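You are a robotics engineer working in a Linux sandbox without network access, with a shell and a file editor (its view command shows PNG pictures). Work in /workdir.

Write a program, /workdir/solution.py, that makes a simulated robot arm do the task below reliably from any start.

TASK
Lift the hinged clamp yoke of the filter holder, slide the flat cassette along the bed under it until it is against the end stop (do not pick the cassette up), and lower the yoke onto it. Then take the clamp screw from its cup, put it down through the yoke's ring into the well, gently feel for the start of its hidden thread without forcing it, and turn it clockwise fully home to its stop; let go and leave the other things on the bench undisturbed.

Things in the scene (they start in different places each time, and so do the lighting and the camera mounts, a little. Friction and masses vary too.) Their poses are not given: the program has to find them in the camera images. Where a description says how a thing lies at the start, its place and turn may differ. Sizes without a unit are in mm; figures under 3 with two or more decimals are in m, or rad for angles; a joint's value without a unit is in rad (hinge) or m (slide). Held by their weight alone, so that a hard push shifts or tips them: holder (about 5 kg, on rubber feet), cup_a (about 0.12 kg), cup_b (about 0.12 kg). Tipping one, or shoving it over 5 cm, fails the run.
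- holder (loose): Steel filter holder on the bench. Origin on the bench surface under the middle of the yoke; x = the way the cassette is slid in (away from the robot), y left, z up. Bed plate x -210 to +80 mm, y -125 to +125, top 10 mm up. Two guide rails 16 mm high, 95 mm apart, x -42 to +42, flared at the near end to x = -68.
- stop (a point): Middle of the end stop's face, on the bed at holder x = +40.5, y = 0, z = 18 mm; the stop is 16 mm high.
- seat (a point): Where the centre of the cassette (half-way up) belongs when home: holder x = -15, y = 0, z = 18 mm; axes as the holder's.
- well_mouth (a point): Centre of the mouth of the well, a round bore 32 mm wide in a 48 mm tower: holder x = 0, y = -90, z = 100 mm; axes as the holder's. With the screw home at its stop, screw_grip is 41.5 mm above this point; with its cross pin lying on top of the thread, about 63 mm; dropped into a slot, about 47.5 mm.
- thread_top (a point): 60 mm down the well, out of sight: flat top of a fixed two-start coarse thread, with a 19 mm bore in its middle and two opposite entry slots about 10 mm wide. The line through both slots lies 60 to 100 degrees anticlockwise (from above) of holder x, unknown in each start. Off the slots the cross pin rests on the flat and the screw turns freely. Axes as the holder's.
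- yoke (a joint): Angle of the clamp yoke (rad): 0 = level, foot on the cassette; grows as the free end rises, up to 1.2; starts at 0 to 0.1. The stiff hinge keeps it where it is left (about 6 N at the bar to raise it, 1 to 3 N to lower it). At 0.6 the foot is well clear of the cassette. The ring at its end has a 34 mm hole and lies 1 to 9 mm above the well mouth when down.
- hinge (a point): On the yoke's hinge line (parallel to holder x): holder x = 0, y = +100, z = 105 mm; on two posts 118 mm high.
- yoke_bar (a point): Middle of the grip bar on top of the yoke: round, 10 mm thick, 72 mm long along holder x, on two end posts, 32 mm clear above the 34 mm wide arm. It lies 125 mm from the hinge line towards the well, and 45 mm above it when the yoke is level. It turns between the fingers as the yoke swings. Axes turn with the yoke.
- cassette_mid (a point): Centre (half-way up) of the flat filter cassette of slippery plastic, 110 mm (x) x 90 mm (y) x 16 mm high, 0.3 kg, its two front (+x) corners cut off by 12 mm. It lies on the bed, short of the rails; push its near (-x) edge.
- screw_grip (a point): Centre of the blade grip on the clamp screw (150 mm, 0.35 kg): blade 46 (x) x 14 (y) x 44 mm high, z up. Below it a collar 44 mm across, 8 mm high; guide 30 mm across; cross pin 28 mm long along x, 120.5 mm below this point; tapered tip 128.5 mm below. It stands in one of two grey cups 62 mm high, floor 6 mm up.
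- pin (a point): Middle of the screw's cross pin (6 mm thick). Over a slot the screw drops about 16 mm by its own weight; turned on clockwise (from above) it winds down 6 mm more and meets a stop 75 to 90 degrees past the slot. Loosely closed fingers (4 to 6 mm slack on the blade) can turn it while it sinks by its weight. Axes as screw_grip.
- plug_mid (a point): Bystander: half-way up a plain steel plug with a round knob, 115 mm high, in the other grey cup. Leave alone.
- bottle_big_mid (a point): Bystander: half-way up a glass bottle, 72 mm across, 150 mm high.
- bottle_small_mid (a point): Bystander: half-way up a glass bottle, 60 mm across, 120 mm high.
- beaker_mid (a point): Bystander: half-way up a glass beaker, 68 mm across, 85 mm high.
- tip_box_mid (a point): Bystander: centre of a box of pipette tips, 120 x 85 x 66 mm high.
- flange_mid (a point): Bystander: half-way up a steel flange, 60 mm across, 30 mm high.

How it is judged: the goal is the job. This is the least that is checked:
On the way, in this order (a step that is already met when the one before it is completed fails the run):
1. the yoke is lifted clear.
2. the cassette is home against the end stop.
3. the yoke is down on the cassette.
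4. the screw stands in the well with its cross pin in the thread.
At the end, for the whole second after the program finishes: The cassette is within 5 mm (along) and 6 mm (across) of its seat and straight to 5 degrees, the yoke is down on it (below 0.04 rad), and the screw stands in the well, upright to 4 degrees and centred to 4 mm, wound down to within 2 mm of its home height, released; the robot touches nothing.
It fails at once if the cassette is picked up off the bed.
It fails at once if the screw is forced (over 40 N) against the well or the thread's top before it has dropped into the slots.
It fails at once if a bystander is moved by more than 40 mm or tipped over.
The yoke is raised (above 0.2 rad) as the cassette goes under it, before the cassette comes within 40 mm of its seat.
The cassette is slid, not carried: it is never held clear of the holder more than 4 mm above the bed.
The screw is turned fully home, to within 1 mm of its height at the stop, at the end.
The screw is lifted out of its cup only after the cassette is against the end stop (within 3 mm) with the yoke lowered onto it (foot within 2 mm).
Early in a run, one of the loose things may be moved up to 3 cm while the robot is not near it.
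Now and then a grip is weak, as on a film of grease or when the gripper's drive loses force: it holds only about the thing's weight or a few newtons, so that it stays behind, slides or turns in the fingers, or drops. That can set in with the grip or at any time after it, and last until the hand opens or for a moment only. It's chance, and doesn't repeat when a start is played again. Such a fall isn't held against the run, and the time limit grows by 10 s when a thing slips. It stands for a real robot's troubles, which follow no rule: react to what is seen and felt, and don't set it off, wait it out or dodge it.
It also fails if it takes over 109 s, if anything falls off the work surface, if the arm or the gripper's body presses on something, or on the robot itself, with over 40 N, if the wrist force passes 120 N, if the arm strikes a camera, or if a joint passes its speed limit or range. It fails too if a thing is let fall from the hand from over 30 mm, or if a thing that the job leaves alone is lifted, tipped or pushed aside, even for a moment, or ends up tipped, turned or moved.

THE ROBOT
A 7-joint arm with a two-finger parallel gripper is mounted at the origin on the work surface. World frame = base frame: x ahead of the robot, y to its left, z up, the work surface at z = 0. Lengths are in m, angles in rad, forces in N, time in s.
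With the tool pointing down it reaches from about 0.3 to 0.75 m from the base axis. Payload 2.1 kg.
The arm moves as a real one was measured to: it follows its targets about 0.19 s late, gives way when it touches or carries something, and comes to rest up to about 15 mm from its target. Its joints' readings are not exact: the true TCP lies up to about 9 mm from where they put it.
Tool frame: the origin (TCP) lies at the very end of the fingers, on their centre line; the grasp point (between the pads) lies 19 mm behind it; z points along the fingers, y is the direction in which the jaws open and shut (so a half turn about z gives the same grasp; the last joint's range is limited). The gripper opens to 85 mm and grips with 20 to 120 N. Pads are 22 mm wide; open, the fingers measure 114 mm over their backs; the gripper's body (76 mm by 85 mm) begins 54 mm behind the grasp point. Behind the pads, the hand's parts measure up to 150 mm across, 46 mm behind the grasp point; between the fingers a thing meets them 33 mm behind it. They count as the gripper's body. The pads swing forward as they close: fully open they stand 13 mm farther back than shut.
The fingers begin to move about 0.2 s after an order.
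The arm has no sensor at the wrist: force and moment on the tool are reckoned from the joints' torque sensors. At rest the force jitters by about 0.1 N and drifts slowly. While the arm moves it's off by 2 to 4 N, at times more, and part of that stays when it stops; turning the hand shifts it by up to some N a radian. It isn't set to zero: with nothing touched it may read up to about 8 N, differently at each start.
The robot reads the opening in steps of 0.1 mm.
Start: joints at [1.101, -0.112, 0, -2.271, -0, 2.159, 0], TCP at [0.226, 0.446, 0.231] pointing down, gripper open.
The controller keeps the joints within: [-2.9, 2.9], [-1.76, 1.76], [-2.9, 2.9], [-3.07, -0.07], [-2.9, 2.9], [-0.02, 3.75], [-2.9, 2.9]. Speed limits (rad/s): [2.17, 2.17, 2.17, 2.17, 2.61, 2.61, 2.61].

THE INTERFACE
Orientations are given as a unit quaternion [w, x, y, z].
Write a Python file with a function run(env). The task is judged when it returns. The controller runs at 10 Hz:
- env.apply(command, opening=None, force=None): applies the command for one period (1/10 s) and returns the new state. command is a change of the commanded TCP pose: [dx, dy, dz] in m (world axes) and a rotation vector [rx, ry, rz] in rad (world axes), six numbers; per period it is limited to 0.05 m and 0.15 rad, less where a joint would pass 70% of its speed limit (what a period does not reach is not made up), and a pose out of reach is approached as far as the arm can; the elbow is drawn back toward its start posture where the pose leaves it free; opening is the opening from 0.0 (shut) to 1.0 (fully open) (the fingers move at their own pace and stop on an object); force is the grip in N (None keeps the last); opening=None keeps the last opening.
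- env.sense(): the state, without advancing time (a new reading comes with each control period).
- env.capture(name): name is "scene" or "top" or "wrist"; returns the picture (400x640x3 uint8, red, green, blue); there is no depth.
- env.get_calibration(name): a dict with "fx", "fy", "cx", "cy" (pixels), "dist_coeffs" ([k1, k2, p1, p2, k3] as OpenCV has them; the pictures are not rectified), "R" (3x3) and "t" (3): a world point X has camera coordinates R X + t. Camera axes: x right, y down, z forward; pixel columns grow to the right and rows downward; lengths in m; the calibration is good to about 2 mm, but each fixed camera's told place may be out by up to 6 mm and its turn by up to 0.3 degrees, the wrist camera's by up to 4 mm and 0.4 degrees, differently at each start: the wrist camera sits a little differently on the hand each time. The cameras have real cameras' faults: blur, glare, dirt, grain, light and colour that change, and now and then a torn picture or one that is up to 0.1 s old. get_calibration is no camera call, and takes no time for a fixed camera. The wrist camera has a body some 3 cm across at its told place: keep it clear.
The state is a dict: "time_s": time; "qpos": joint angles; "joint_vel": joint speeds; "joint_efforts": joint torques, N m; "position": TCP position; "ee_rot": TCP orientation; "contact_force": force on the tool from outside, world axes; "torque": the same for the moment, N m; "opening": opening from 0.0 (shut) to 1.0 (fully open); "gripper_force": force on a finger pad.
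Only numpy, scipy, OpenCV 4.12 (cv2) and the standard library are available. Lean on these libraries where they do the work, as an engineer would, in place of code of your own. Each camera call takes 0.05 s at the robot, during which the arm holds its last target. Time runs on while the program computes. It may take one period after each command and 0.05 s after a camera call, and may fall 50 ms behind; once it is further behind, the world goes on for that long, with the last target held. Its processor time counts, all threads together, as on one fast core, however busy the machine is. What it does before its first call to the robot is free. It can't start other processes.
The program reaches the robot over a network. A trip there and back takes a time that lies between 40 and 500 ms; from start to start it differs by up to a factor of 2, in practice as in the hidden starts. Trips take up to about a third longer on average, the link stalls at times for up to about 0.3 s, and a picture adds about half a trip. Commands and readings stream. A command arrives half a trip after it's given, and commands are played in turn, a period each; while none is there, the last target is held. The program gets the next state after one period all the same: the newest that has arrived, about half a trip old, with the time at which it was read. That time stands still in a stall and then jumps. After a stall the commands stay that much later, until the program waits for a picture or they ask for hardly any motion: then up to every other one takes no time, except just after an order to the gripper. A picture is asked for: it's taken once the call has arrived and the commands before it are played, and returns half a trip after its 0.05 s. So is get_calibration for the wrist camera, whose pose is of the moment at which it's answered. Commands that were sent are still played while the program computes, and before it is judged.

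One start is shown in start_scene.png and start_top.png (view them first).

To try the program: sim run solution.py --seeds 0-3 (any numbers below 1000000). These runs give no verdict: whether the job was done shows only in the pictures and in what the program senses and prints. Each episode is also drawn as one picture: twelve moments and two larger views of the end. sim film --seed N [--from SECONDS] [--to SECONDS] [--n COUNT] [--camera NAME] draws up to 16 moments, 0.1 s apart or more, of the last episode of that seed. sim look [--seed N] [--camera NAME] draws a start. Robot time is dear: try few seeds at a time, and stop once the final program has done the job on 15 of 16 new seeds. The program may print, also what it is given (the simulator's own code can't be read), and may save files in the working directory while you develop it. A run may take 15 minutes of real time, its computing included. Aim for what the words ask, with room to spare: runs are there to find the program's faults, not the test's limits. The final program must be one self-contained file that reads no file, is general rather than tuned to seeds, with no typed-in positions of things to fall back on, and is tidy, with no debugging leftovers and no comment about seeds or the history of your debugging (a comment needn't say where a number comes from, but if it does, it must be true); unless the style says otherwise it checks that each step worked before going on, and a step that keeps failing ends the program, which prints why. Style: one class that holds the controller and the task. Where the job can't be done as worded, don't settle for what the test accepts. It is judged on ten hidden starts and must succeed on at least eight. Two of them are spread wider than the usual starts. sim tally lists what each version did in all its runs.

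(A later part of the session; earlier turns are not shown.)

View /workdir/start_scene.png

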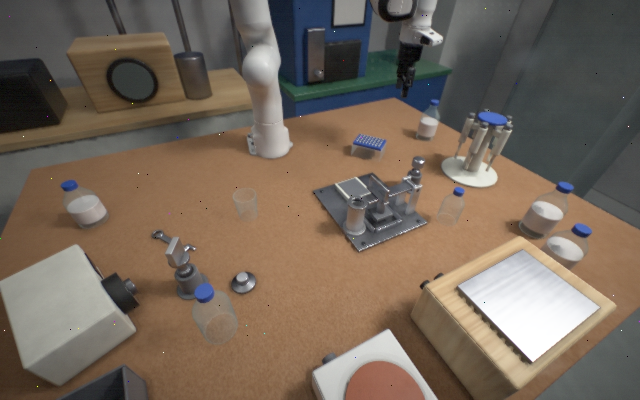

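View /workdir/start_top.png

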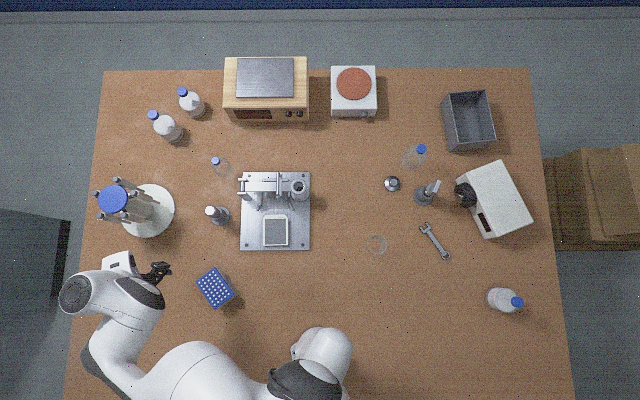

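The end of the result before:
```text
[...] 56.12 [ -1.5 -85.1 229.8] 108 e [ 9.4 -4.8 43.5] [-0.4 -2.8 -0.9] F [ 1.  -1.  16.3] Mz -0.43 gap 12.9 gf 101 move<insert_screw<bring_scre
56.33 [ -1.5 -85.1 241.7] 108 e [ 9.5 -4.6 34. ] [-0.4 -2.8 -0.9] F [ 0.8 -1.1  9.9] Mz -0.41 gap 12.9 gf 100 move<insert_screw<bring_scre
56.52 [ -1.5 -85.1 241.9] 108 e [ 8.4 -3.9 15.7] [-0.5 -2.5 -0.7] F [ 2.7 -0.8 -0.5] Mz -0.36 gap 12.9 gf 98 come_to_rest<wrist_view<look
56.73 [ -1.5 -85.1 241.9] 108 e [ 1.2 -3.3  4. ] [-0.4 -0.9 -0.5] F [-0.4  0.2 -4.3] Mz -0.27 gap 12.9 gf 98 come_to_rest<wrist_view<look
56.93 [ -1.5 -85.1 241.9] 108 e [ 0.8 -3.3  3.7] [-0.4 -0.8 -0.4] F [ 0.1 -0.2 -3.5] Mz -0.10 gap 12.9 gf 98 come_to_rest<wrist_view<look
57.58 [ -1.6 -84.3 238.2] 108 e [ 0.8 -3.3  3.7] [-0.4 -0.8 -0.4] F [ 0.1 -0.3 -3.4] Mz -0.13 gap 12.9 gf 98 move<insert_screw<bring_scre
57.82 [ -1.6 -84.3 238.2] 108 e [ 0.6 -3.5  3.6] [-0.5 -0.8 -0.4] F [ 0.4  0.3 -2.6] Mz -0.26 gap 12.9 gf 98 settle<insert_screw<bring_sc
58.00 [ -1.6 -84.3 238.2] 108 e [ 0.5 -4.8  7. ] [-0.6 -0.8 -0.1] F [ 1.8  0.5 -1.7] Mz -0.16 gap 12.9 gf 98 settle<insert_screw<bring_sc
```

```bash
cd /workdir && python3 dev/show.py 2333 'phases(L);trace(L,54,88,2)' | cut -c1-150; python3 dev/show.py 3282 'phases(L);trace(L,54,62,1)' | cut -c1-150
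```

```bash
cd /workdir && python3 dev/show.py 6555 'phases(L);trace(L,55,72,1)' | cut -c1-150; python3 dev/show.py 2333 'pics(L,[13,14,15],1,3)'
```

```text
calibrate_wrist_camera@0.1 raise_yoke@2.1 slide_cassette@15.5 lower_yoke@28.0 bring_screw@36.0 wind_screw@55.8
54.00 [  0.5 -90.3 185. ] 108 e [ 0.3 -0.2  5.8] [-0.1 -0.  -0.1] F [-0.9 -5.  -2.7] Mz 0.48 gap 12.9 gf 97 move<insert_screw<bring_scre
54.26 [  0.5 -90.3 179.5] 108 e [ 0.1 -0.4  1.1] [-0.   0.  -0.1] F [-0.9 -3.8 -1.9] Mz 0.31 gap 12.9 gf 97 move<insert_screw<bring_scre
54.47 [  0.5 -90.3 170.7] 108 e [-0.2 -0.6  0.6] [-0.1  0.1 -0.1] F [-1.6 -3.4 -0.8] Mz 0.15 gap 12.9 gf 97 move<insert_screw<bring_scre
54.65 [  0.5 -90.3 160.8] 108 e [ 0.1 -0.5  5.7] [-0.  -0.  -0.1] F [-1.8 -3.8 -1.3] Mz 0.18 gap 12.9 gf 97 move<insert_screw<bring_scre
54.84 [  0.5 -90.3 152. ] 108 e [ 0.1 -0.1 10.2] [-0.  -0.1 -0. ] F [-0.3 -2.6 -3.1] Mz 0.29 gap 12.9 gf 97 move<insert_screw<bring_scre
55.07 [  0.5 -90.3 146.5] 108 e [-0.  -0.1  9.9] [-0.  -0.1 -0. ] F [ 0.  -4.9 -4.5] Mz 0.59 gap 12.9 gf 97 move<insert_screw<bring_scre
55.27 [  0.5 -90.3 145.7] 108 e [-0.1 -0.3  7.8] [-0.  -0.  -0.1] F [-0.1 -3.9 -4.9] Mz 0.46 gap 12.9 gf 97 hold<insert_screw<bring_scre
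55.45 [  0.5 -90.3 145.7] 108 e [-0.  -0.4  5.5] [-0. -0. -0.] F [-2.  -4.1 -2.9] Mz 0.16 gap 12.9 gf 97 hold<insert_screw<bring_scre
55.67 [  0.5 -90.3 145.7] 108 e [ 0.1 -0.4  2.2] [-0.  -0.  -0.1] F [-1.7 -4.2  1.1] Mz 0.39 gap 12.9 gf 98 hold<insert_screw<bring_scre
55.88 [  0.5 -90.3 145.7] 108 e [ 0.1 -0.4  2.3] [-0.  -0.  -0.1] F [-2.  -4.4  0.2] Mz 0.36 gap 12.9 gf 98 set_gap<turn_to_stop<wind_sc
56.03 [  0.5 -90.3 145.7] 108 e [ 0.2 -0.4  2.3] [-0.  -0.  -0.1] F [-1.8 -4.5  0.1] Mz 0.38 gap 12.9 gf 98 set_gap<turn_to_stop<wind_sc
56.27 [  0.5 -90.3 145.7] 108 e [ 0.1 -0.4  2.3] [ 0.  -0.  -0.1] F [-1.9 -4.7  0.5] Mz 0.40 gap 12.9 gf 98 set_gap<turn_to_stop<wind_sc
56.42 [  0.5 -90.3 145.7] 108 e [ 0.  -0.1  2.2] [ 0. -0. -0.] F [-0.4 -4.1  1.6] Mz 0.43 gap 19.0 gf 0 set_gap<turn_to_stop<wind_sc
56.67 [ -0. -90. 148.] 108 e [-0.   0.2  2.2] [ 0.1 -0.  -0. ] F [-0.4 -4.9  1.4] Mz 0.54 gap 19.0 gf 0 move<turn_to_stop<wind_screw
56.86 [ -0. -90. 148.] 108 e [-0.   0.2  2.2] [ 0.1 -0.  -0. ] F [-0.3 -5.1  1. ] Mz 0.57 gap 19.0 gf 0 settle<turn_to_stop<wind_scr
57.03 [ -0. -90. 148.] 108 e [ 0.5 -0.2 -0.1] [-0.  -0.  -0.2] F [ 0.1 -4.5  1. ] Mz 0.53 gap 19.0 gf 0 settle<turn_to_stop<wind_scr
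57.27 [ -0. -90. 148.] 106 e [ 0.6 -0.5 -0.1] [-0.1 -0.  -0.1] F [-0.5 -3.8  0.5] Mz 0.39 gap 19.0 gf 0 turn_to_stop<wind_screw
57.48 [ -0. -90. 148.] 100 e [ 0.5  0.1 -0.1] [-0.1 -0.  -0.1] F [-0.2 -4.3  0.6] Mz 0.50 gap 19.0 gf 0 turn_to_stop<wind_screw
57.67 [ -0. -90. 148.] 96 e [ 0.5  0.1 -0.1] [-0.  -0.   1.6] F [-0.3 -3.8  0.8] Mz 0.41 gap 19.0 gf 0 turn_to_stop<wind_screw
57.83 [ -0. -90. 148.] 91 e [ 0.5  0.  -0.1] [-0.  -0.   3.3] F [-0.2 -5.1 -0. ] Mz 0.63 gap 19.0 gf 0 turn_to_stop<wind_screw
58.07 [ -0. -90. 148.] 86 e [ 0.6 -0.3 -0.1] [-0.  -0.   2.5] F [-2.3 -4.5 -1.2] Mz 0.34 gap 19.0 gf 0 turn_to_stop<wind_screw
58.27 [ -0. -90. 148.] 81 e [ 0.8 -1.6 -0.1] [-0.1 -0.   2.5] F [-0.6 -2.9 -0.7] Mz 0.43 gap 19.0 gf 0 turn_to_stop<wind_screw
58.47 [ -0. -90. 148.] 76 e [ 0.7 -2.1 -0.1] [-0.2 -0.   2.5] F [-0.5 -2.8 -1.1] Mz 0.48 gap 19.0 gf 0 turn_to_stop<wind_screw
58.65 [ -0. -90. 148.] 71 e [ 0.6 -2.  -0.1] [-0.3 -0.   3. ] F [ 0.  -5.2 -0.5] Mz 0.94 gap 19.0 gf 0 turn_to_stop<wind_screw
58.84 [ -0. -90. 148.] 80 e [ 0.7 -1.9  0.1] [-0.3 -0.   3.2] F [-1.4 -3.2  0.5] Mz 0.46 gap 19.0 gf 0 hold<turn_to_stop<wind_screw
59.07 [ -0. -90. 148.] 80 e [ 0.8 -1.6  0.2] [-0.2 -0.   2.8] F [-0.1 -3.2 -0.4] Mz 0.52 gap 19.0 gf 0 hold<turn_to_stop<wind_screw
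59.25 [ -0. -90. 148.] 80 e [ 0.7 -1.1  0.2] [-0.2 -0.1 -3.8] F [ 0.6 -3.1  0.3] Mz 0.64 gap 19.0 gf 0 hold<turn_to_stop<wind_screw
59.47 [ -0. -90. 148.] 80 e [ 0.5 -0.1  0.2] [-0.2 -0.  -1.2] F [-0.6 -3.9 -0.6] Mz 0.68 gap 19.0 gf 0 hold<turn_to_stop<wind_screw
59.67 [ -0. -90. 148.] 80 e [0.3 0.9 0.2] [-0.2 -0.  -0.8] F [-0.4 -3.9  0.3] Mz 0.67 gap 19.0 gf 0 order_gap<set_gap<wind_screw
59.83 [ -0. -90. 148.] 80 e [0.3 1.1 0.2] [-0.2 -0.  -0.8] F [-0.9 -3.1  0.3] Mz 0.49 gap 19.0 gf 0 set_gap<wind_screw
60.07 [ -0. -90. 148.] 80 e [0.3 1.3 0.2] [-0.1 -0.  -0.7] F [-0.6 -2.7  0.4] Mz 0.44 gap 19.0 gf 0 set_gap<wind_screw
60.24 [ -0. -90. 148.] 80 e [0.3 1.4 0.2] [-0.1 -0.  -0.8] F [-0.4 -2.8  0.5] Mz 0.47 gap 37.9 gf 0 set_gap<wind_screw
60.44 [ -0.  -90.  163.7] 80 e [0.2 1.5 0.1] [-0.1 -0.  -0.8] F [-1.2 -3.   0.4] Mz 0.47 gap 38.0 gf 0 move<wind_screw
60.67 [  0. -90. 178.] 80 e [0.2 1.6 0.1] [-0.   0.  -0.7] F [-0.8 -3.  -0.2] Mz 0.48 gap 38.0 gf 0 move<wind_screw
60.87 [  0.4 -92.8 191.9] 90 e [  1.    1.6 -10.3] [ 0.  -0.  -0.5] F [-0.  -3.4 -1.5] Mz 0.64 gap 38.0 gf 0 move<look_into_well<wind_scr
61.03 [  0.7 -94.9 203. ] 98 e [ 1.8  1.8 -8.7] [ 0.  -0.1 -0.4] F [-0.8 -4.1 -1.9] Mz 0.67 gap 38.0 gf 0 move<look_into_well<wind_scr
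61.24 [  0.7 -94.9 203. ] 98 e [ 1.4  4.6 -6.9] [ 0.2 -0.3 -5.8] F [-0.1 -3.9 -1. ] Mz 0.67 gap 38.0 gf 0 come_to_rest<wrist_view<look
61.44 [  0.7 -94.9 203. ] 98 e [ 1.4  4.3 -4.4] [ 0.5 -0.2 -4.1] F [-0.7 -4.4 -1.3] Mz 0.61 gap 38.0 gf 0 come_to_rest<wrist_view<look
61.67 [  0.7 -94.9 203. ] 98 e [2.6 2.8 0.7] [ 0.6 -0.6 -1.2] F [-0.6 -4.  -1. ] Mz 0.45 gap 38.0 gf 0 come_to_rest<wrist_view<look
61.87 [  0.7 -94.9 203. ] 98 e [2.5 3.5 0.7] [ 0.6 -0.6 -0.9] F [-1.3 -4.6 -1.1] Mz 0.50 gap 38.0 gf 0 come_to_rest<wrist_view<look
62.91 [  0.5 -93.3 202.4] 95 e [2.5 3.4 0.7] [ 0.6 -0.6 -0.9] F [-1.2 -4.4 -1.4] Mz 0.48 gap 38.0 gf 0 move<reach_round_blade<wind_
63.12 [  0.1 -90.4 202.9] 82 e [2.4 3.5 0.7] [ 0.6 -0.6 -0.9] F [-1.2 -4.4 -1.4] Mz 0.49 gap 38.0 gf 0 move<reach_round_blade<wind_
63.30 [ -0.  -90.  201.2] 81 e [ 0.5  1.7 -0.1] [ 0.3 -0.2 -1.2] F [-0.8 -2.5 -0. ] Mz 0.29 gap 38.0 gf 0 move<reach_round_blade<wind_
63.52 [ -0.  -90.  189.3] 81 e [-0.4 -1.4 -0.6] [-0.   0.1  2.1] F [-0.3 -2.9  0.1] Mz 0.48 gap 38.0 gf 0 move<reach_round_blade<wind_
63.72 [  0.  -90.  170.8] 81 e [-0.9 -0.9  0.4] [-0.1  0.2  0.8] F [ 0.3 -4.7 -0.1] Mz 0.89 gap 38.0 gf 0 move<reach_round_blade<wind_
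63.92 [  0.  -90.  151.4] 81 e [-0.4 -1.   2.5] [-0.  -0.   0.5] F [ 1.  -2.1  0.7] Mz 0.47 gap 38.0 gf 0 move<reach_round_blade<wind_
64.12 [  0.  -90.  136.5] 81 e [-0.3 -1.1  3.4] [-0.1 -0.1  0.4] F [-0.3 -2.2  0.7] Mz 0.37 gap 38.0 gf 0 move<reach_round_blade<wind_
64.32 [  0.  -90.  131.7] 81 e [-0.3 -1.2  3.8] [-0.1 -0.1  0.4] F [-0.3 -2.2  1. ] Mz 0.40 gap 38.0 gf 0 move<reach_round_blade<wind_
64.52 [  0.  -90.  131.7] 81 e [-0.6 -1.4  2.5] [-0.1  0.   0.4] F [ 0.4 -3.   0.6] Mz 0.56 gap 38.0 gf 0 set_gap<turn_to_stop<wind_sc
64.72 [  0.  -90.  131.7] 81 e [-0.9 -1.5  0.4] [-0.2  0.2  0.4] F [ 0.1 -2.   1.1] Mz 0.39 gap 38.0 gf 0 set_gap<turn_to_stop<wind_sc
64.92 [  0.  -90.  131.7] 81 e [-1.  -1.5  0.4] [-0.2  0.2  0.4] F [ 0.4 -2.2  1.6] Mz 0.45 gap 19.2 gf 0 set_gap<turn_to_stop<wind_sc
65.06 [  0.  -90.  131.7] 81 e [-0.9 -1.5  0.4] [-0.2  0.2  0.4] F [ 0.4 -1.8  1.8] Mz 0.34 gap 19.0 gf 0 move<turn_to_stop<wind_screw
65.29 [  0.  -90.  131.7] 81 e [-1.  -1.5  0.4] [-0.2  0.2  0.4] F [ 1.3 -1.9  1.8] Mz 0.46 gap 19.0 gf 0 settle<turn_to_stop<wind_scr
65.51 [  0.  -90.  131.7] 81 e [-0.4 -1.4  0.5] [-0.1  0.1  0.1] F [ 1.1 -2.7  0.8] Mz 0.60 gap 19.0 gf 0 settle<turn_to_stop<wind_scr
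65.72 [  0.  -90.  131.7] 81 e [-0.2 -1.4  0.6] [-0.1  0.  -0. ] F [ 0.4 -2.7  0.5] Mz 0.52 gap 19.0 gf 0 settle<turn_to_stop<wind_scr
65.91 [  0.  -90.  131.7] 81 e [-0.3 -0.7  0.6] [-0.1  0.   0. ] F [ 0.2 -2.5  1.3] Mz 0.46 gap 19.0 gf 0 settle<turn_to_stop<wind_scr
66.12 [  0.  -90.  131.7] 76 e [-0.4  0.1  0.6] [-0.1  0.   0.1] F [ 0.  -2.8  2. ] Mz 0.48 gap 19.0 gf 0 turn_to_stop<wind_screw
66.27 [  0.  -90.  131.7] 71 e [-0.4  0.1  0.6] [-0.1  0.   0.1] F [-0.  -2.8  1.7] Mz 0.53 gap 19.0 gf 0 turn_to_stop<wind_screw
66.51 [  0.  -90.  131.7] 66 e [-0.4  0.1  0.6] [-0.1  0.   1.1] F [-1.1 -4.   0.7] Mz 0.69 gap 19.0 gf 0 turn_to_stop<wind_screw
66.72 [  0.  -90.  131.7] 61 e [-0.2 -0.6  0.7] [-0.1  0.   1.1] F [ 1.4 -3.2 -1.6] Mz 0.68 gap 19.0 gf 0 turn_to_stop<wind_screw
66.92 [  0.  -90.  131.7] 56 e [ 0.1 -1.1  0.8] [-0.1  0.   1. ] F [ 1.1 -2.2 -0.2] Mz 0.55 gap 19.0 gf 1 turn_to_stop<wind_screw
67.08 [  0.  -90.  131.7] 51 e [ 0.  -0.9  0.8] [-0.1  0.   2.3] F [ 0.3 -4.1 -0.7] Mz 0.88 gap 19.0 gf 1 turn_to_stop<wind_screw
67.32 [  0.  -90.  131.7] 46 e [ 0.  -0.8  0.9] [-0.1  0.   1.3] F [ 0.9 -2.2 -0.7] Mz 0.49 gap 19.0 gf 1 turn_to_stop<wind_screw
67.51 [  0.  -90.  131.7] 41 e [ 0.  -0.7  0.8] [-0.1  0.   1.5] F [ 1.2 -1.8 -0.7] Mz 0.40 gap 19.0 gf 1 turn_to_stop<wind_screw
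67.67 [  0.  -90.  131.7] 36 e [ 0.  -0.6  0.8] [-0.1  0.   2.5] F [ 1.1 -2.6  0.3] Mz 0.58 gap 19.0 gf 1 turn_to_stop<wind_screw
67.86 [  0.  -90.  131.7] 31 e [-0.  -0.5  0.8] [-0.1  0.   2.7] F [ 1.8 -2.3  1.1] Mz 0.42 gap 19.0 gf 1 turn_to_stop<wind_screw
68.12 [  0.  -90.  131.7] 26 e [-0.1 -0.6  0.7] [-0.1  0.   1.3] F [ 1.8 -2.6 -0.6] Mz 0.43 gap 19.0 gf 1 turn_to_stop<wind_screw
68.30 [  0.  -90.  131.7] 21 e [-0.1 -0.6  0.5] [-0.1  0.   1.7] F [ 1.9 -2.7  2. ] Mz 0.41 gap 19.0 gf 1 turn_to_stop<wind_screw
68.53 [  0.  -90.  131.7] 16 e [-0.2 -0.6  0.2] [-0.1  0.1  1.1] F [-0.2 -2.7 -0.3] Mz 0.55 gap 19.0 gf 2 turn_to_stop<wind_screw
68.70 [  0.  -90.  131.7] 11 e [-0.3 -0.4  0.2] [-0.1  0.1  1.8] F [ 0.2 -3.1  0.9] Mz 0.52 gap 19.0 gf 1 turn_to_stop<wind_screw
68.91 [  0.  -90.  131.7] 6 e [-0.3 -0.7  0.1] [-0.1  0.1  1.6] F [ 2.  -3.1  1.2] Mz 0.23 gap 19.0 gf 0 turn_to_stop<wind_screw
69.12 [  0.  -90.  131.7] 1 e [-0.4 -0.8 -0.1] [-0.2  0.1  1.2] F [ 2.9 -2.6 -0. ] Mz -0.03 gap 19.0 gf 0 turn_to_stop<wind_screw
69.32 [  0.  -90.  131.7] -4 e [-0.3 -0.6 -0.2] [-0.2  0.1  2.6] F [ 2.5 -2.1  0.1] Mz -0.09 gap 19.0 gf 0 turn_to_stop<wind_screw
69.49 [  0.  -90.  131.7] -9 e [-0.3 -0.6 -0.1] [-0.1  0.1  3.8] F [ 3.8 -5.  -1.2] Mz 0.08 gap 19.0 gf 0 turn_to_stop<wind_screw
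69.72 [  0.  -90.  131.7] -14 e [-0.2 -0.6 -0.1] [-0.1  0.1  3.3] F [ 3.3 -2.7 -1. ] Mz -0.25 gap 19.0 gf 0 turn_to_stop<wind_screw
69.92 [  0.  -90.  131.7] -19 e [-0.2 -0.5 -0.1] [-0.1  0.1  3.1] F [ 3.3 -5.4 -0.7] Mz -0.05 gap 19.0 gf 0 turn_to_stop<wind_screw
70.12 [  0.  -90.  131.7] -24 e [-0.2 -0.5 -0.1] [-0.1  0.1  3.3] F [ 3.5 -3.2 -0.6] Mz -0.38 gap 19.0 gf 0 turn_to_stop<wind_screw
70.28 [  0.  -90.  131.7] -29 e [-0.1 -0.6 -0.1] [-0.1  0.1  4.3] F [ 5.2 -4.3  0.8] Mz -0.67 gap 19.0 gf 0 turn_to_stop<wind_screw
70.53 [  0.  -90.  131.7] -34 e [-0.2 -0.4 -0.2] [-0.1  0.1  3.1] F [ 3.6 -5.  -0.6] Mz -0.44 gap 19.0 gf 1 turn_to_stop<wind_screw
70.69 [  0.  -90.  131.7] -39 e [-0.2 -0.  -0.2] [-0.1  0.1  4. ] F [ 2.9 -3.  -0. ] Mz -0.40 gap 19.0 gf 2 turn_to_stop<wind_screw
70.89 [  0.  -90.  131.7] -44 e [-0.2  0.2 -0.2] [-0.1  0.1  4.3] F [ 3.3 -3.6 -0.4] Mz -0.26 gap 19.0 gf 9 turn_to_stop<wind_screw
71.06 [  0.  -90.  131.7] -49 e [-0.3  0.6 -0.2] [-0.1  0.1  5.8] F [ 2.8 -6.  -1.5] Mz 0.03 gap 19.1 gf 19 turn_to_stop<wind_screw
71.33 [  0.  -90.  131.7] -54 e [-0.3  0.9 -0.1] [-0.2  0.1  5.6] F [ 4.9 -4.6 -1.1] Mz 0.37 gap 19.1 gf 41 turn_to_stop<wind_screw
71.53 [  0.  -90.  131.7] -59 e [-0.4  1.1 -0.1] [-0.2  0.1  7. ] F [ 4.9 -6.  -1.6] Mz 0.99 gap 19.2 gf 58 turn_to_stop<wind_screw
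71.70 [  0.  -90.  131.7] -45 e [-0.3  1.3 -0.1] [-0.2  0.1  9. ] F [ 5.1 -6.1 -1.3] Mz 1.51 gap 19.2 gf 74 hold<turn_to_stop<wind_screw
71.87 [  0.  -90.  131.7] -45 e [-1.   1.9  0. ] [-0.2  0.3 10.4] F [ 5.4 -6.4  0.1] Mz 1.41 gap 19.4 gf 108 hold<turn_to_stop<wind_screw
72.09 [  0.  -90.  131.7] -45 e [-1.   2.2  0. ] [-0.2  0.2 -2.6] F [ 4.8 -6.2 -2.3] Mz 0.60 gap 19.4 gf 79 hold<turn_to_stop<wind_screw
72.29 [  0.  -90.  131.7] -45 e [-1.   2.2 -0.2] [-0.   0.3  1.3] F [ 4.6 -7.5  2.1] Mz 0.13 gap 19.4 gf 66 hold<turn_to_stop<wind_screw
72.48 [  0.  -90.  131.7] -45 e [-1.1  2.1 -0.2] [0.1 0.3 2. ] F [ 4.7 -6.4  3.1] Mz 0.15 gap 19.4 gf 67 order_gap<set_gap<wind_screw
72.69 [  0.  -90.  131.7] -45 e [-1.1  2.1 -0.2] [0.1 0.3 2.2] F [ 4.3 -6.4  2.6] Mz 0.27 gap 19.4 gf 67 set_gap<wind_screw
72.89 [  0.  -90.  131.7] -45 e [-1.1  2.  -0.2] [0.1 0.3 2.3] F [ 4.2 -6.6  2.6] Mz 0.24 gap 19.4 gf 67 set_gap<wind_screw
73.10 [  0.  -90.  131.7] -45 e [-1.   1.3 -0.4] [0.1 0.4 1.2] F [ 5.1 -5.8 -0.7] Mz -1.21 gap 37.7 gf 0 set_gap<wind_screw
73.32 [  0. -90. 149.] -45 e [-0.9  0.8 -0.5] [0.2 0.4 0.7] F [ 5.1 -5.5 -0.9] Mz -1.22 gap 38.0 gf 0 move<wind_screw
73.52 [  0.  -90.  174.5] -45 e [-1.   1.3 -0.5] [0.3 0.4 0.6] F [ 5.1 -6.6 -0.6] Mz -1.22 gap 38.0 gf 0 move<wind_screw
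73.72 [ -0.8 -89.6 182.7] -42 e [  0.4   1.  -14.8] [0.1 0.2 0.2] F [ 3.3 -5.  -2.4] Mz -0.82 gap 38.0 gf 0 move<look_into_well<wind_scr
73.92 [ -4.1 -87.9 201. ] -29 e [  1.8   1.6 -19. ] [-0.   0.3  0.2] F [ 3.1 -5.5 -2.8] Mz -0.79 gap 38.0 gf 0 move<look_into_well<wind_scr
74.09 [ -4.4 -87.7 203. ] -27 e [ 3.1  1.8 -6.1] [ 0.1 -0.1 -2.9] F [ 5.6 -5.6 -1.1] Mz -1.34 gap 38.0 gf 0 come_to_rest<wrist_view<look
74.32 [ -4.4 -87.7 203. ] -27 e [  2.6   2.3 -10.9] [ 0.4 -0.  -7.3] F [ 2.8 -4.4 -2.4] Mz -0.59 gap 38.0 gf 0 come_to_rest<wrist_view<look
74.49 [ -4.4 -87.7 203. ] -27 e [ 1.4  3.7 -2.4] [ 0.7 -0.3 -2.3] F [ 4.  -3.6 -0.5] Mz -0.67 gap 38.0 gf 0 come_to_rest<wrist_view<look
74.60 [ -4.4 -87.7 203. ] -27 e [ 1.7  4.1 -0.5] [ 0.7 -0.4 -1.4] F [ 3.  -4.4 -1.3] Mz -0.52 gap 38.0 gf 0 come_to_rest<wrist_view<look
74.91 [ -4.4 -87.7 203. ] -27 e [ 1.7  4.2 -0.5] [ 0.8 -0.4 -1. ] F [ 3.5 -3.8 -1.3] Mz -0.64 gap 38.0 gf 0 come_to_rest<wrist_view<look
76.03 [ -4.  -88.7 203.5] -26 e [ 1.8  4.  -0.4] [ 0.7 -0.4 -1. ] F [ 3.7 -2.6 -2.3] Mz -0.70 gap 38.0 gf 0 move<reach_round_blade<wind_
76.22 [ -3.9 -88.7 203.5] -22 e [ 1.3  2.8 -0.6] [ 0.5 -0.4 -0.5] F [ 4.4 -3.7 -1.1] Mz -0.83 gap 38.0 gf 0 move<reach_round_blade<wind_
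76.39 [ -3.7 -88.7 203.5] -15 e [ 0.3  1.4 -0.7] [ 0.1 -0.1 -0.3] F [ 3.4 -3.1 -1.3] Mz -0.59 gap 38.0 gf 0 move<reach_round_blade<wind_
76.58 [ -3.6 -88.8 203.5] -6 e [ 0.1  1.5 -0.5] [ 0.1 -0.1 -1. ] F [ 3.5 -2.4 -1.1] Mz -0.59 gap 38.0 gf 0 move<reach_round_blade<wind_
76.79 [ -3.4 -88.9 203.4] 4 e [-0.1  2.2 -0.6] [ 0.3 -0.1 -1.6] F [ 5.1 -2.6 -1.4] Mz -0.82 gap 38.0 gf 0 move<reach_round_blade<wind_
76.99 [ -3.1 -88.9 203.4] 16 e [-0.3  2.1 -0.5] [ 0.4 -0.1 -2.4] F [ 4.3 -2.8 -0.7] Mz -0.56 gap 38.0 gf 0 move<reach_round_blade<wind_
77.17 [ -2.8 -89.  203.4] 29 e [-0.5  2.3 -0.5] [ 0.5 -0.1 -4.1] F [ 2.8 -2.8 -1.8] Mz -0.12 gap 38.0 gf 0 move<reach_round_blade<wind_
77.41 [ -2.5 -89.1 203.3] 43 e [-0.5  2.8  0.1] [ 0.5 -0.1 -2.7] F [ 2.6 -3.2 -1.5] Mz 0.12 gap 38.0 gf 0 move<reach_round_blade<wind_
77.62 [ -2.2 -89.2 203.3] 58 e [0.2 3.3 1.1] [ 0.6 -0.3 -1.9] F [ 2.7 -1.6 -0.6] Mz 0.03 gap 38.0 gf 0 move<reach_round_blade<wind_
77.83 [ -1.9 -89.3 203.3] 73 e [0.1 3.5 0.9] [ 0.7 -0.3 -2.3] F [ 1.8 -2.6 -1.1] Mz 0.43 gap 38.0 gf 0 move<reach_round_blade<wind_
78.03 [ -1.6 -89.4 203.2] 88 e [-0.3  3.4  0.3] [ 0.7 -0.2 -2.1] F [ 0.5 -3.1 -0.3] Mz 0.62 gap 38.0 gf 0 move<reach_round_blade<wind_
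78.22 [ -1.3 -89.5 203.2] 102 e [-0.1  3.5  0.2] [ 0.7 -0.2 -2.8] F [ 0.  -3.1 -0.4] Mz 0.59 gap 38.0 gf 0 move<reach_round_blade<wind_
< truncated lines 115-125 >
...0.6 -1.9  4.1] [-0.2  0.1 -0.4] F [ 0.1 -5.2  3.6] Mz -0.38 gap 38.0 gf 0 move<reach_round_blade<wind_
80.62 [  0. -90. 143.] 167 e [-0.7 -2.2  5.4] [-0.3  0.2 -0.2] F [ 0.1 -7.9  0.3] Mz -0.59 gap 38.0 gf 0 move<reach_round_blade<wind_
80.83 [  0.  -90.  131.5] 167 e [-0.8 -2.5  4. ] [-0.3  0.3 -0.1] F [-0.1 -5.7  1.8] Mz -0.48 gap 38.0 gf 0 move<reach_round_blade<wind_
81.03 [  0.  -90.  129.9] 167 e [-1.  -3.4  2.7] [-0.2  0.3 -0.1] F [ 0.1 -5.9  0.6] Mz -0.42 gap 38.0 gf 0 order_gap<set_gap<turn_to_st
81.22 [  0.  -90.  129.9] 167 e [-1.1 -3.6  1.3] [-0.1  0.4 -0.1] F [-2.3 -5.5  1. ] Mz -0.86 gap 38.0 gf 0 set_gap<turn_to_stop<wind_sc
81.37 [  0.  -90.  129.9] 167 e [-1.6 -3.3 -0.4] [-0.1  0.6 -0.1] F [-1.2 -5.4  2. ] Mz -0.61 gap 38.0 gf 0 set_gap<turn_to_stop<wind_sc
81.62 [  0.  -90.  129.9] 167 e [-1.7 -2.8 -0.4] [-0.1  0.6 -0.1] F [-1.8 -4.7  1.3] Mz -0.61 gap 19.0 gf 0 move<turn_to_stop<wind_screw
81.83 [  0.  -90.  129.9] 167 e [-1.7 -2.7 -0.4] [-0.1  0.6 -0. ] F [-1.2 -4.5  1.5] Mz -0.55 gap 19.0 gf 0 move<turn_to_stop<wind_screw
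82.03 [  0.  -90.  129.9] 167 e [-1.2 -2.8 -0.4] [-0.2  0.4 -0. ] F [-1.8 -5.6  0.8] Mz -0.78 gap 19.0 gf 0 settle<turn_to_stop<wind_scr
82.22 [  0.  -90.  129.9] 167 e [-0.7 -2.2 -0.3] [-0.2  0.3  0. ] F [-1.6 -7.5  1.1] Mz -0.87 gap 19.0 gf 0 settle<turn_to_stop<wind_scr
82.43 [  0.  -90.  129.9] 167 e [-0.4 -1.8 -0.1] [-0.2  0.2  0.1] F [-0.2 -7.6  1. ] Mz -0.63 gap 19.0 gf 0 settle<turn_to_stop<wind_scr
82.62 [  0.  -90.  129.9] 167 e [-0.3 -1.5 -0.1] [-0.2  0.2  0. ] F [-0.4 -7.5  0.9] Mz -0.67 gap 19.0 gf 0 settle<turn_to_stop<wind_scr
82.83 [  0.  -90.  129.9] 167 e [-0.2 -1.3 -0. ] [-0.1  0.2 -0. ] F [-0.8 -7.5  0.7] Mz -0.74 gap 19.0 gf 0 settle<turn_to_stop<wind_scr
82.99 [  0.  -90.  129.9] 162 e [-0.  -1.3 -0. ] [-0.1  0.2 -0. ] F [-0.9 -7.5  0.8] Mz -0.75 gap 19.0 gf 0 turn_to_stop<wind_screw
83.20 [  0.  -90.  129.9] 157 e [ 0.2 -1.6 -0.1] [-0.2  0.1 -0.1] F [-0.5 -6.7  1.1] Mz -0.63 gap 19.0 gf 0 turn_to_stop<wind_screw
83.38 [  0.  -90.  129.9] 152 e [ 0.2 -1.9 -0.4] [-0.2  0.2  2.1] F [-3.9 -7.2  0.2] Mz -1.23 gap 19.0 gf 0 turn_to_stop<wind_screw
83.62 [  0.  -90.  129.9] 147 e [ 0.  -1.9 -0.6] [-0.2  0.2  2.3] F [-1.  -5.5  0.4] Mz -0.46 gap 19.0 gf 0 turn_to_stop<wind_screw
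83.83 [  0.  -90.  129.9] 142 e [-0.  -1.9 -0.6] [-0.2  0.2  2.7] F [-0.  -5.9  0.2] Mz -0.14 gap 19.0 gf 2 turn_to_stop<wind_screw
84.01 [  0.  -90.  129.9] 152 e [-0.3 -0.4 -0.6] [-0.2  0.2  3.5] F [-0.6 -5.8 -0.4] Mz -0.06 gap 19.0 gf 7 hold<turn_to_stop<wind_screw
84.22 [  0.  -90.  129.9] 152 e [-0.3 -0.  -0.5] [-0.3  0.2  3.9] F [-0.5 -5.6  0. ] Mz 0.40 gap 19.1 gf 19 hold<turn_to_stop<wind_screw
84.42 [  0.  -90.  129.9] 152 e [-0.4  0.5 -0.6] [-0.3  0.2 -2.7] F [-1.2 -6.5 -0.3] Mz -0.25 gap 19.0 gf 6 hold<turn_to_stop<wind_screw
84.62 [  0.  -90.  129.9] 152 e [-0.4  0.5 -0.6] [-0.3  0.2 -0.7] F [-1.3 -6.   0.4] Mz -0.35 gap 19.0 gf 4 hold<turn_to_stop<wind_screw
84.83 [  0.  -90.  129.9] 152 e [-0.4  0.4 -0.6] [-0.3  0.2 -0.4] F [-0.4 -5.8  0.9] Mz -0.17 gap 19.0 gf 4 order_gap<set_gap<wind_screw
85.03 [  0.  -90.  129.9] 152 e [-0.3  0.1 -0.6] [-0.3  0.2 -0.3] F [-0.1 -5.9  0.9] Mz -0.11 gap 19.0 gf 4 set_gap<wind_screw
85.22 [  0.  -90.  129.9] 152 e [-0.3 -0.2 -0.6] [-0.4  0.2 -0.3] F [ 0.3 -5.9  1.4] Mz -0.05 gap 19.0 gf 4 set_gap<wind_screw
85.42 [  0.  -90.  129.9] 152 e [-0.2 -1.  -0.7] [-0.4  0.2 -0.4] F [ 0.3 -5.9  0.6] Mz -0.08 gap 38.0 gf 0 set_gap<wind_screw
85.62 [  0.  -90.  147.3] 152 e [-0.1 -1.5 -0.7] [-0.5  0.2 -0.4] F [-0.1 -5.3  0.6] Mz -0.15 gap 38.0 gf 0 move<wind_screw
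85.83 [  0.  -90.  173.7] 152 e [-0.1 -1.6 -0.7] [-0.6  0.2 -0.4] F [ 0.  -5.2  0.6] Mz -0.12 gap 38.0 gf 0 move<wind_screw
86.01 [  0.9 -90.2 182.6] 155 e [  0.7   0.2 -13.9] [-0.1  0.1 -0.2] F [-0.2 -5.  -1.6] Mz -0.17 gap 38.0 gf 0 move<look_into_well<wind_scr
86.11 [  4.5 -90.8 200.9] 168 e [  1.2   0.5 -30.9] [ 0.   0.1 -0.1] F [-0.7 -6.1 -2.9] Mz -0.31 gap 38.0 gf 0 move<look_into_well<wind_scr
86.42 [  4.9 -90.9 203. ] 170 e [ 1.2  0.7 -2. ] [ 0.1 -0.3 -2.1] F [-0.3 -6.9 -0.5] Mz -0.27 gap 38.0 gf 0 come_to_rest<wrist_view<look
86.63 [  4.9 -90.9 203. ] 170 e [-1.2  1.3 -6.9] [ 0.1 -0.3 -5.3] F [-1.4 -5.9 -1.5] Mz -0.60 gap 38.0 gf 0 come_to_rest<wrist_view<look
86.82 [  4.9 -90.9 203. ] 170 e [ 1.4  1.6 -0.3] [ 0.1 -0.6 -1.6] F [-1.1 -6.4 -1.4] Mz -0.76 gap 38.0 gf 0 come_to_rest<wrist_view<look
87.03 [  4.9 -90.9 203. ] 170 e [ 1.4  1.7 -0.1] [ 0.1 -0.6 -0.8] F [-0.  -7.  -1.4] Mz -0.61 gap 38.0 gf 0 come_to_rest<wrist_view<look
calibrate_wrist_camera@0.2 raise_yoke@2.0 slide_cassette@15.2 lower_yoke@27.3 bring_screw@35.4 wind_screw@54.1
54.02 [ -0.1 -89.2 145.7] 108 e [-0.3 -0.7  3.9] [-0.2  0.1 -0. ] F [-0.5  2.9  1.6] Mz -0.58 gap 12.9 gf 98 hold<insert_screw<bring_scre
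54.12 [ -0.1 -89.2 145.7] 108 e [-0.3 -0.6  3.9] [-0.2  0.1 -0. ] F [-0.8  3.1  2. ] Mz -0.62 gap 12.9 gf 98 order_gap<set_gap<turn_to_st
54.26 [ -0.1 -89.2 145.7] 108 e [-0.3 -0.6  3.9] [-0.3  0.1  0. ] F [-0.7  3.3  1.8] Mz -0.63 gap 12.9 gf 98 set_gap<turn_to_stop<wind_sc
54.36 [ -0.1 -89.2 145.7] 108 e [-0.3 -0.6  4. ] [-0.3  0.1  0. ] F [-0.8  3.2  1.9] Mz -0.62 gap 12.9 gf 98 set_gap<turn_to_stop<wind_sc
54.44 [ -0.1 -89.2 145.7] 108 e [-0.3 -0.6  3.9] [-0.3  0.1  0. ] F [-0.8  3.1  2. ] Mz -0.60 gap 12.9 gf 98 set_gap<turn_to_stop<wind_sc
54.55 [ -0.1 -89.2 145.7] 108 e [-0.4 -0.6  3.6] [-0.3  0.1  0. ] F [1.  3.  0.8] Mz -0.55 gap 18.7 gf 0 set_gap<turn_to_stop<wind_sc
54.65 [ -0.1 -89.6 146.9] 108 e [-0.4 -1.   3.6] [-0.3  0.1  0. ] F [0.7 3.  0.3] Mz -0.57 gap 19.0 gf 0 move<turn_to_stop<wind_screw
54.75 [  0. -90. 148.] 108 e [-0.4 -1.2  3.6] [-0.4  0.1 -0. ] F [0.4 3.  0. ] Mz -0.54 gap 19.0 gf 0 move<turn_to_stop<wind_screw
54.84 [  0. -90. 148.] 108 e [-0.3 -1.4  3.7] [-0.4  0.1 -0. ] F [ 0.6  3.  -0.1] Mz -0.55 gap 19.0 gf 0 move<turn_to_stop<wind_screw
54.95 [  0. -90. 148.] 108 e [-0.4 -1.2  3.5] [-0.3  0.1 -0.1] F [ 0.8  3.2 -0.8] Mz -0.60 gap 19.0 gf 0 settle<turn_to_stop<wind_scr
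55.04 [  0. -90. 148.] 108 e [-0.4  0.2  2.2] [-0.   0.1 -0. ] F [ 1.   2.1 -1.3] Mz -0.39 gap 19.0 gf 0 settle<turn_to_stop<wind_scr
55.15 [  0. -90. 148.] 108 e [-0.3  0.8  0.8] [0.1 0.2 0. ] F [ 0.1  1.1 -1. ] Mz -0.23 gap 19.0 gf 0 settle<turn_to_stop<wind_scr
55.25 [  0. -90. 148.] 108 e [-0.2  1.   0.8] [0.2 0.2 0. ] F [-0.2  1.1 -0.7] Mz -0.20 gap 19.0 gf 0 settle<turn_to_stop<wind_scr
55.33 [  0. -90. 148.] 108 e [-0.1  0.7  0.8] [ 0.2  0.2 -0. ] F [-0.6  1.2 -0.6] Mz -0.19 gap 19.0 gf 0 settle<turn_to_stop<wind_scr
55.45 [  0. -90. 148.] 108 e [ 0.1 -0.1  0.7] [ 0.1  0.1 -0.1] F [ 0.9  1.  -0.9] Mz -0.20 gap 19.0 gf 0 settle<turn_to_stop<wind_scr
55.55 [  0. -90. 148.] 106 e [ 0.1 -0.2  0.6] [ 0.   0.1 -0.1] F [ 1.1  1.  -0.8] Mz -0.19 gap 19.0 gf 0 turn_to_stop<wind_screw
55.65 [  0. -90. 148.] 103 e [ 0.1 -0.2  0.6] [-0.   0.1 -0. ] F [ 1.1  1.2 -0.4] Mz -0.25 gap 19.0 gf 0 turn_to_stop<wind_screw
55.73 [  0. -90. 148.] 100 e [ 0.1 -0.2  0.5] [-0.   0.1 -0. ] F [ 1.2  1.3 -0.6] Mz -0.26 gap 19.0 gf 0 turn_to_stop<wind_screw
55.86 [  0. -90. 148.] 98 e [ 0.1 -0.2  0.6] [-0.   0.1 -0.6] F [ 0.6  1.6 -0. ] Mz -0.33 gap 19.0 gf 0 turn_to_stop<wind_screw
55.92 [  0. -90. 148.] 96 e [ 0.2 -0.2  0.6] [0.  0.1 1. ] F [ 1.3  3.3 -0.9] Mz -0.62 gap 19.0 gf 0 turn_to_stop<wind_screw
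56.04 [  0. -90. 148.] 93 e [ 0.2 -0.6  0.5] [0.  0.1 0.9] F [0.7 4.1 0.7] Mz -0.75 gap 19.0 gf 0 turn_to_stop<wind_screw
56.15 [  0. -90. 148.] 91 e [ 0.2 -0.8  0.5] [-0.   0.1  0.8] F [0.6 4.3 0.3] Mz -0.78 gap 19.0 gf 0 turn_to_stop<wind_screw
56.23 [  0. -90. 148.] 88 e [ 0.2 -1.   0.5] [-0.1  0.1  1.5] F [1.4 2.8 0.6] Mz -0.55 gap 19.0 gf 0 turn_to_stop<wind_screw
56.35 [  0. -90. 148.] 86 e [ 0.3 -1.6  0.5] [-0.2  0.1  1. ] F [ 0.6  3.2 -1.5] Mz -0.62 gap 19.0 gf 0 turn_to_stop<wind_screw
56.45 [  0. -90. 148.] 83 e [ 0.3 -1.6  0.5] [-0.3  0.   1. ] F [-0.   3.7 -0.7] Mz -0.67 gap 19.0 gf 1 turn_to_stop<wind_screw
56.55 [  0. -90. 148.] 81 e [ 0.3 -1.4  0.5] [-0.3  0.   1. ] F [-0.4  4.2  0.2] Mz -0.72 gap 19.0 gf 0 turn_to_stop<wind_screw
56.64 [  0. -90. 148.] 78 e [ 0.3 -1.2  0.5] [-0.2  0.1  1.2] F [ 0.4  4.6 -0.2] Mz -0.86 gap 19.0 gf 0 turn_to_stop<wind_screw
56.74 [  0. -90. 148.] 76 e [ 0.2 -1.2  0.5] [-0.2  0.1  1.2] F [0.7 4.1 0.6] Mz -0.69 gap 19.0 gf 1 turn_to_stop<wind_screw
56.85 [  0. -90. 148.] 73 e [ 0.2 -0.9  0.5] [-0.1  0.1  1. ] F [ 0.5  3.2 -0.4] Mz -0.52 gap 19.0 gf 1 turn_to_stop<wind_screw
56.94 [  0. -90. 148.] 71 e [ 0.2 -0.9  0.5] [-0.1  0.1  1.2] F [ 0.7  3.6 -0.8] Mz -0.55 gap 19.0 gf 1 turn_to_stop<wind_screw
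57.06 [  0. -90. 148.] 68 e [ 0.2 -1.   0.4] [-0.2  0.1  0.8] F [-0.4  4.1  0.2] Mz -0.56 gap 19.0 gf 1 turn_to_stop<wind_screw
57.10 [  0. -90. 148.] 66 e [ 0.2 -1.   0.4] [-0.2  0.1  2.3] F [0.2 4.2 0.7] Mz -0.64 gap 19.0 gf 1 turn_to_stop<wind_screw
57.23 [  0. -90. 148.] 63 e [ 0.1 -1.3  0.1] [-0.3  0.1  1.7] F [-0.2  3.4 -0.3] Mz -0.50 gap 19.0 gf 0 turn_to_stop<wind_screw
57.34 [  0. -90. 148.] 61 e [ 0.1 -1.2 -0.1] [-0.4  0.1  1.2] F [-0.7  3.6  0.9] Mz -0.42 gap 19.0 gf 0 turn_to_stop<wind_screw
57.45 [  0. -90. 148.] 58 e [-0.  -0.5 -0.1] [-0.2  0.1  1.2] F [ 1.7  2.7 -0.5] Mz -0.57 gap 19.0 gf 0 turn_to_stop<wind_screw
57.54 [  0. -90. 148.] 56 e [-0.  -0.4 -0.1] [-0.1  0.1  1.5] F [ 1.   3.2 -0.7] Mz -0.59 gap 19.0 gf 0 turn_to_stop<wind_screw
57.66 [  0. -90. 148.] 53 e [-0.  -0.3 -0.1] [-0.1  0.1  1.1] F [ 1.3  3.4 -1.4] Mz -0.58 gap 19.0 gf 1 turn_to_stop<wind_screw
57.76 [  0. -90. 148.] 51 e [ 0.  -0.4  0. ] [-0.1  0.1  1.2] F [ 0.7  2.2 -0.2] Mz -0.34 gap 19.0 gf 1 turn_to_stop<wind_screw
57.82 [  0. -90. 148.] 48 e [ 0.  -0.5  0. ] [-0.2  0.1  2.3] F [ 0.6  2.2 -0.7] Mz -0.29 gap 19.0 gf 1 turn_to_stop<wind_screw
57.94 [  0. -90. 148.] 46 e [ 0.  -0.6  0. ] [-0.3  0.1  1.7] F [ 0.8  3.4 -1.5] Mz -0.47 gap 19.0 gf 1 turn_to_stop<wind_screw
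58.02 [  0. -90. 148.] 43 e [ 0.  -0.4  0. ] [-0.3  0.1  2.3] F [ 1.1  4.4 -1.4] Mz -0.58 gap 19.0 gf 1 turn_to_stop<wind_screw
58.15 [  0. -90. 148.] 41 e [ 0.  -0.4  0. ] [-0.3  0.1  1.5] F [-0.2  4.  -0.6] Mz -0.35 gap 19.0 gf 1 turn_to_stop<wind_screw
58.25 [  0. -90. 148.] 38 e [-0.  -0.1  0.1] [-0.2  0.1  1.4] F [-1.1  4.1 -0.4] Mz -0.20 gap 19.0 gf 1 turn_to_stop<wind_screw
58.34 [  0. -90. 148.] 36 e [ 0.  -0.2  0. ] [-0.1  0.1  1.6] F [-0.9  4.  -0.8] Mz -0.19 gap 19.0 gf 1 turn_to_stop<wind_screw
58.44 [  0. -90. 148.] 33 e [-0.  -0.3  0. ] [-0.1  0.1  1.6] F [0.6 4.  0.6] Mz -0.39 gap 19.0 gf 1 turn_to_stop<wind_screw
58.54 [  0. -90. 148.] 31 e [ 0.  -0.3  0. ] [-0.1  0.1  1.6] F [-1.2  2.8 -2.5] Mz -0.02 gap 19.0 gf 1 turn_to_stop<wind_screw
58.65 [  0. -90. 148.] 28 e [ 0.1 -0.6  0. ] [-0.1  0.1  1.4] F [ 0.6  2.8 -2.8] Mz -0.32 gap 19.0 gf 1 turn_to_stop<wind_screw
58.75 [  0. -90. 148.] 26 e [ 0.1 -0.9 -0. ] [-0.2  0.1  1.5] F [-1.   4.2 -1. ] Mz -0.07 gap 19.0 gf 1 turn_to_stop<wind_screw
58.86 [  0. -90. 148.] 23 e [ 0.1 -0.8  0. ] [-0.2  0.1  1.3] F [-0.5  5.8 -1.5] Mz -0.18 gap 19.0 gf 1 turn_to_stop<wind_screw
58.96 [  0. -90. 148.] 21 e [ 0.1 -0.7  0. ] [-0.3  0.1  1.3] F [-0.9  3.6 -0.6] Mz 0.02 gap 19.0 gf 1 turn_to_stop<wind_screw
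59.03 [  0. -90. 148.] 18 e [-0.  -0.6 -0. ] [-0.2  0.1  1.9] F [-0.1  3.2 -1.2] Mz -0.13 gap 19.0 gf 1 turn_to_stop<wind_screw
59.14 [  0. -90. 148.] 16 e [-0.  -0.5 -0.1] [-0.1  0.1  1.6] F [-0.4  3.7 -1.3] Mz -0.06 gap 19.0 gf 1 turn_to_stop<wind_screw
59.26 [  0. -90. 148.] 13 e [-0.1 -0.5 -0.2] [-0.1  0.1  1.2] F [-0.   3.2  0.6] Mz -0.04 gap 19.0 gf 1 turn_to_stop<wind_screw
59.35 [  0. -90. 148.] 11 e [-0.1 -0.5 -0.3] [-0.1  0.2  1.4] F [ 0.1  3.8 -0.6] Mz -0.03 gap 19.0 gf 1 turn_to_stop<wind_screw
59.46 [  0. -90. 148.] 8 e [-0.1 -0.5 -0.4] [-0.1  0.2  1.2] F [1.5 3.  0.2] Mz -0.27 gap 19.0 gf 1 turn_to_stop<wind_screw
59.52 [  0. -90. 148.] 6 e [-0.1 -0.7 -0.3] [-0.1  0.2  2.1] F [ 0.8  3.  -0.7] Mz -0.14 gap 19.0 gf 1 turn_to_stop<wind_screw
59.65 [  0. -90. 148.] 3 e [-0.1 -0.5 -0.3] [-0.2  0.1  1.5] F [ 0.   3.1 -1.2] Mz 0.06 gap 19.0 gf 1 turn_to_stop<wind_screw
59.75 [  0. -90. 148.] 1 e [-0.1 -0.4 -0.3] [-0.2  0.1  1.5] F [ 0.8  4.6 -0.5] Mz -0.04 gap 19.0 gf 0 turn_to_stop<wind_screw
59.84 [  0. -90. 148.] -2 e [-0.1 -0.4 -0.3] [-0.2  0.1  1.6] F [1.4 4.5 0.7] Mz -0.10 gap 19.0 gf 0 turn_to_stop<wind_screw
59.95 [  0. -90. 148.] -4 e [-0.1 -0.1 -0.3] [-0.1  0.1  1.4] F [ 1.9  4.7 -0.4] Mz -0.15 gap 19.0 gf 0 turn_to_stop<wind_screw
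60.00 [  0. -90. 148.] -7 e [-0.1 -0.  -0.2] [-0.1  0.1  2.6] F [ 0.8  5.1 -2.2] Mz 0.09 gap 19.0 gf 0 turn_to_stop<wind_screw
60.16 [  0. -90. 148.] -9 e [-0.1  0.1 -0.2] [-0.1  0.1  1.2] F [ 1.2  4.4 -1.3] Mz 0.05 gap 19.0 gf 0 turn_to_stop<wind_screw
60.25 [  0. -90. 148.] -12 e [-0.1  0.1 -0.2] [-0.   0.1  1.4] F [0.1 4.  0.4] Mz 0.27 gap 19.0 gf 0 turn_to_stop<wind_screw
60.33 [  0. -90. 148.] -4 e [-0.   0.1 -0.2] [-0.1  0.1  1.8] F [-0.2  5.5 -0.5] Mz 0.47 gap 19.0 gf 0 turn_to_stop<wind_screw
60.43 [  0. -90. 148.] -4 e [ 0.  -0.2 -0.1] [-0.1  0.1  1.8] F [-0.2  4.5 -1.3] Mz 0.39 gap 19.0 gf 0 hold<turn_to_stop<wind_screw
60.55 [  0. -90. 148.] -4 e [ 0.  -0.2 -0.1] [-0.2  0.1  1.4] F [ 1.1  4.3 -0.9] Mz 0.23 gap 19.0 gf 0 hold<turn_to_stop<wind_screw
60.65 [  0. -90. 148.] -4 e [ 0.  -0.1 -0.1] [-0.2  0.1  3. ] F [ 1.1  4.3 -0.7] Mz 0.19 gap 19.0 gf 0 hold<turn_to_stop<wind_screw
60.71 [  0. -90. 148.] -4 e [-0.  -0.  -0.1] [-0.2  0.1 -4.1] F [ 0.2  4.7 -1.8] Mz 0.38 gap 19.0 gf 0 hold<turn_to_stop<wind_screw
60.74 [  0. -90. 148.] -4 e [-0.   0.  -0.1] [-0.2  0.1 -3.4] F [-0.1  4.4 -1.6] Mz 0.41 gap 19.0 gf 0 hold<turn_to_stop<wind_screw
60.93 [  0. -90. 148.] -4 e [-0.2  1.6 -0.1] [-0.1  0.1 -1.2] F [ 1.6  4.1 -1.7] Mz 0.07 gap 19.0 gf 0 hold<turn_to_stop<wind_screw
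61.05 [  0. -90. 148.] -4 e [-0.4  2.5 -0.1] [-0.1  0.1 -0.8] F [ 1.2  4.3 -0.2] Mz 0.16 gap 19.0 gf 0 hold<turn_to_stop<wind_screw
61.14 [  0. -90. 148.] -4 e [-0.4  2.9 -0.2] [-0.1  0.1 -0.7] F [1.5 3.9 0. ] Mz 0.11 gap 19.0 gf 0 hold<turn_to_stop<wind_screw
61.26 [  0. -90. 148.] -4 e [-0.4  2.9 -0.2] [-0.   0.2 -0.7] F [1.1 3.9 0. ] Mz 0.11 gap 19.0 gf 0 order_gap<set_gap<wind_screw
61.33 [  0. -90. 148.] -4 e [-0.5  2.8 -0.2] [ 0.   0.2 -0.7] F [ 1.2  3.9 -0.1] Mz 0.13 gap 19.0 gf 0 set_gap<wind_screw
61.45 [  0. -90. 148.] -4 e [-0.4  2.9 -0.3] [ 0.1  0.2 -0.7] F [ 1.4  4.1 -0. ] Mz 0.10 gap 19.0 gf 0 set_gap<wind_screw
61.54 [  0. -90. 148.] -4 e [-0.4  2.9 -0.3] [ 0.1  0.2 -0.7] F [ 1.6  3.8 -0.2] Mz 0.05 gap 19.0 gf 0 set_gap<wind_screw
61.65 [  0. -90. 148.] -4 e [-0.5  2.9 -0.3] [ 0.1  0.2 -0.7] F [ 1.7  3.7 -0.4] Mz 0.02 gap 24.9 gf 0 set_gap<wind_screw
61.75 [  0. -90. 148.] -4 e [-0.5  3.2 -0.4] [ 0.2  0.2 -0.7] F [ 1.7  3.7 -0.6] Mz 0.01 gap 37.6 gf 0 set_gap<wind_screw
61.83 [  0. -90. 153.] -4 e [-0.6  3.5 -0.4] [ 0.2  0.2 -0.7] F [ 1.7  3.4 -0.4] Mz -0.03 gap 38.0 gf 0 move<wind_screw
61.92 [  0.  -90.  163.7] -4 e [-0.6  3.6 -0.4] [ 0.2  0.2 -0.7] F [ 1.6  3.8 -0.1] Mz 0.03 gap 38.0 gf 0 move<wind_screw
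```

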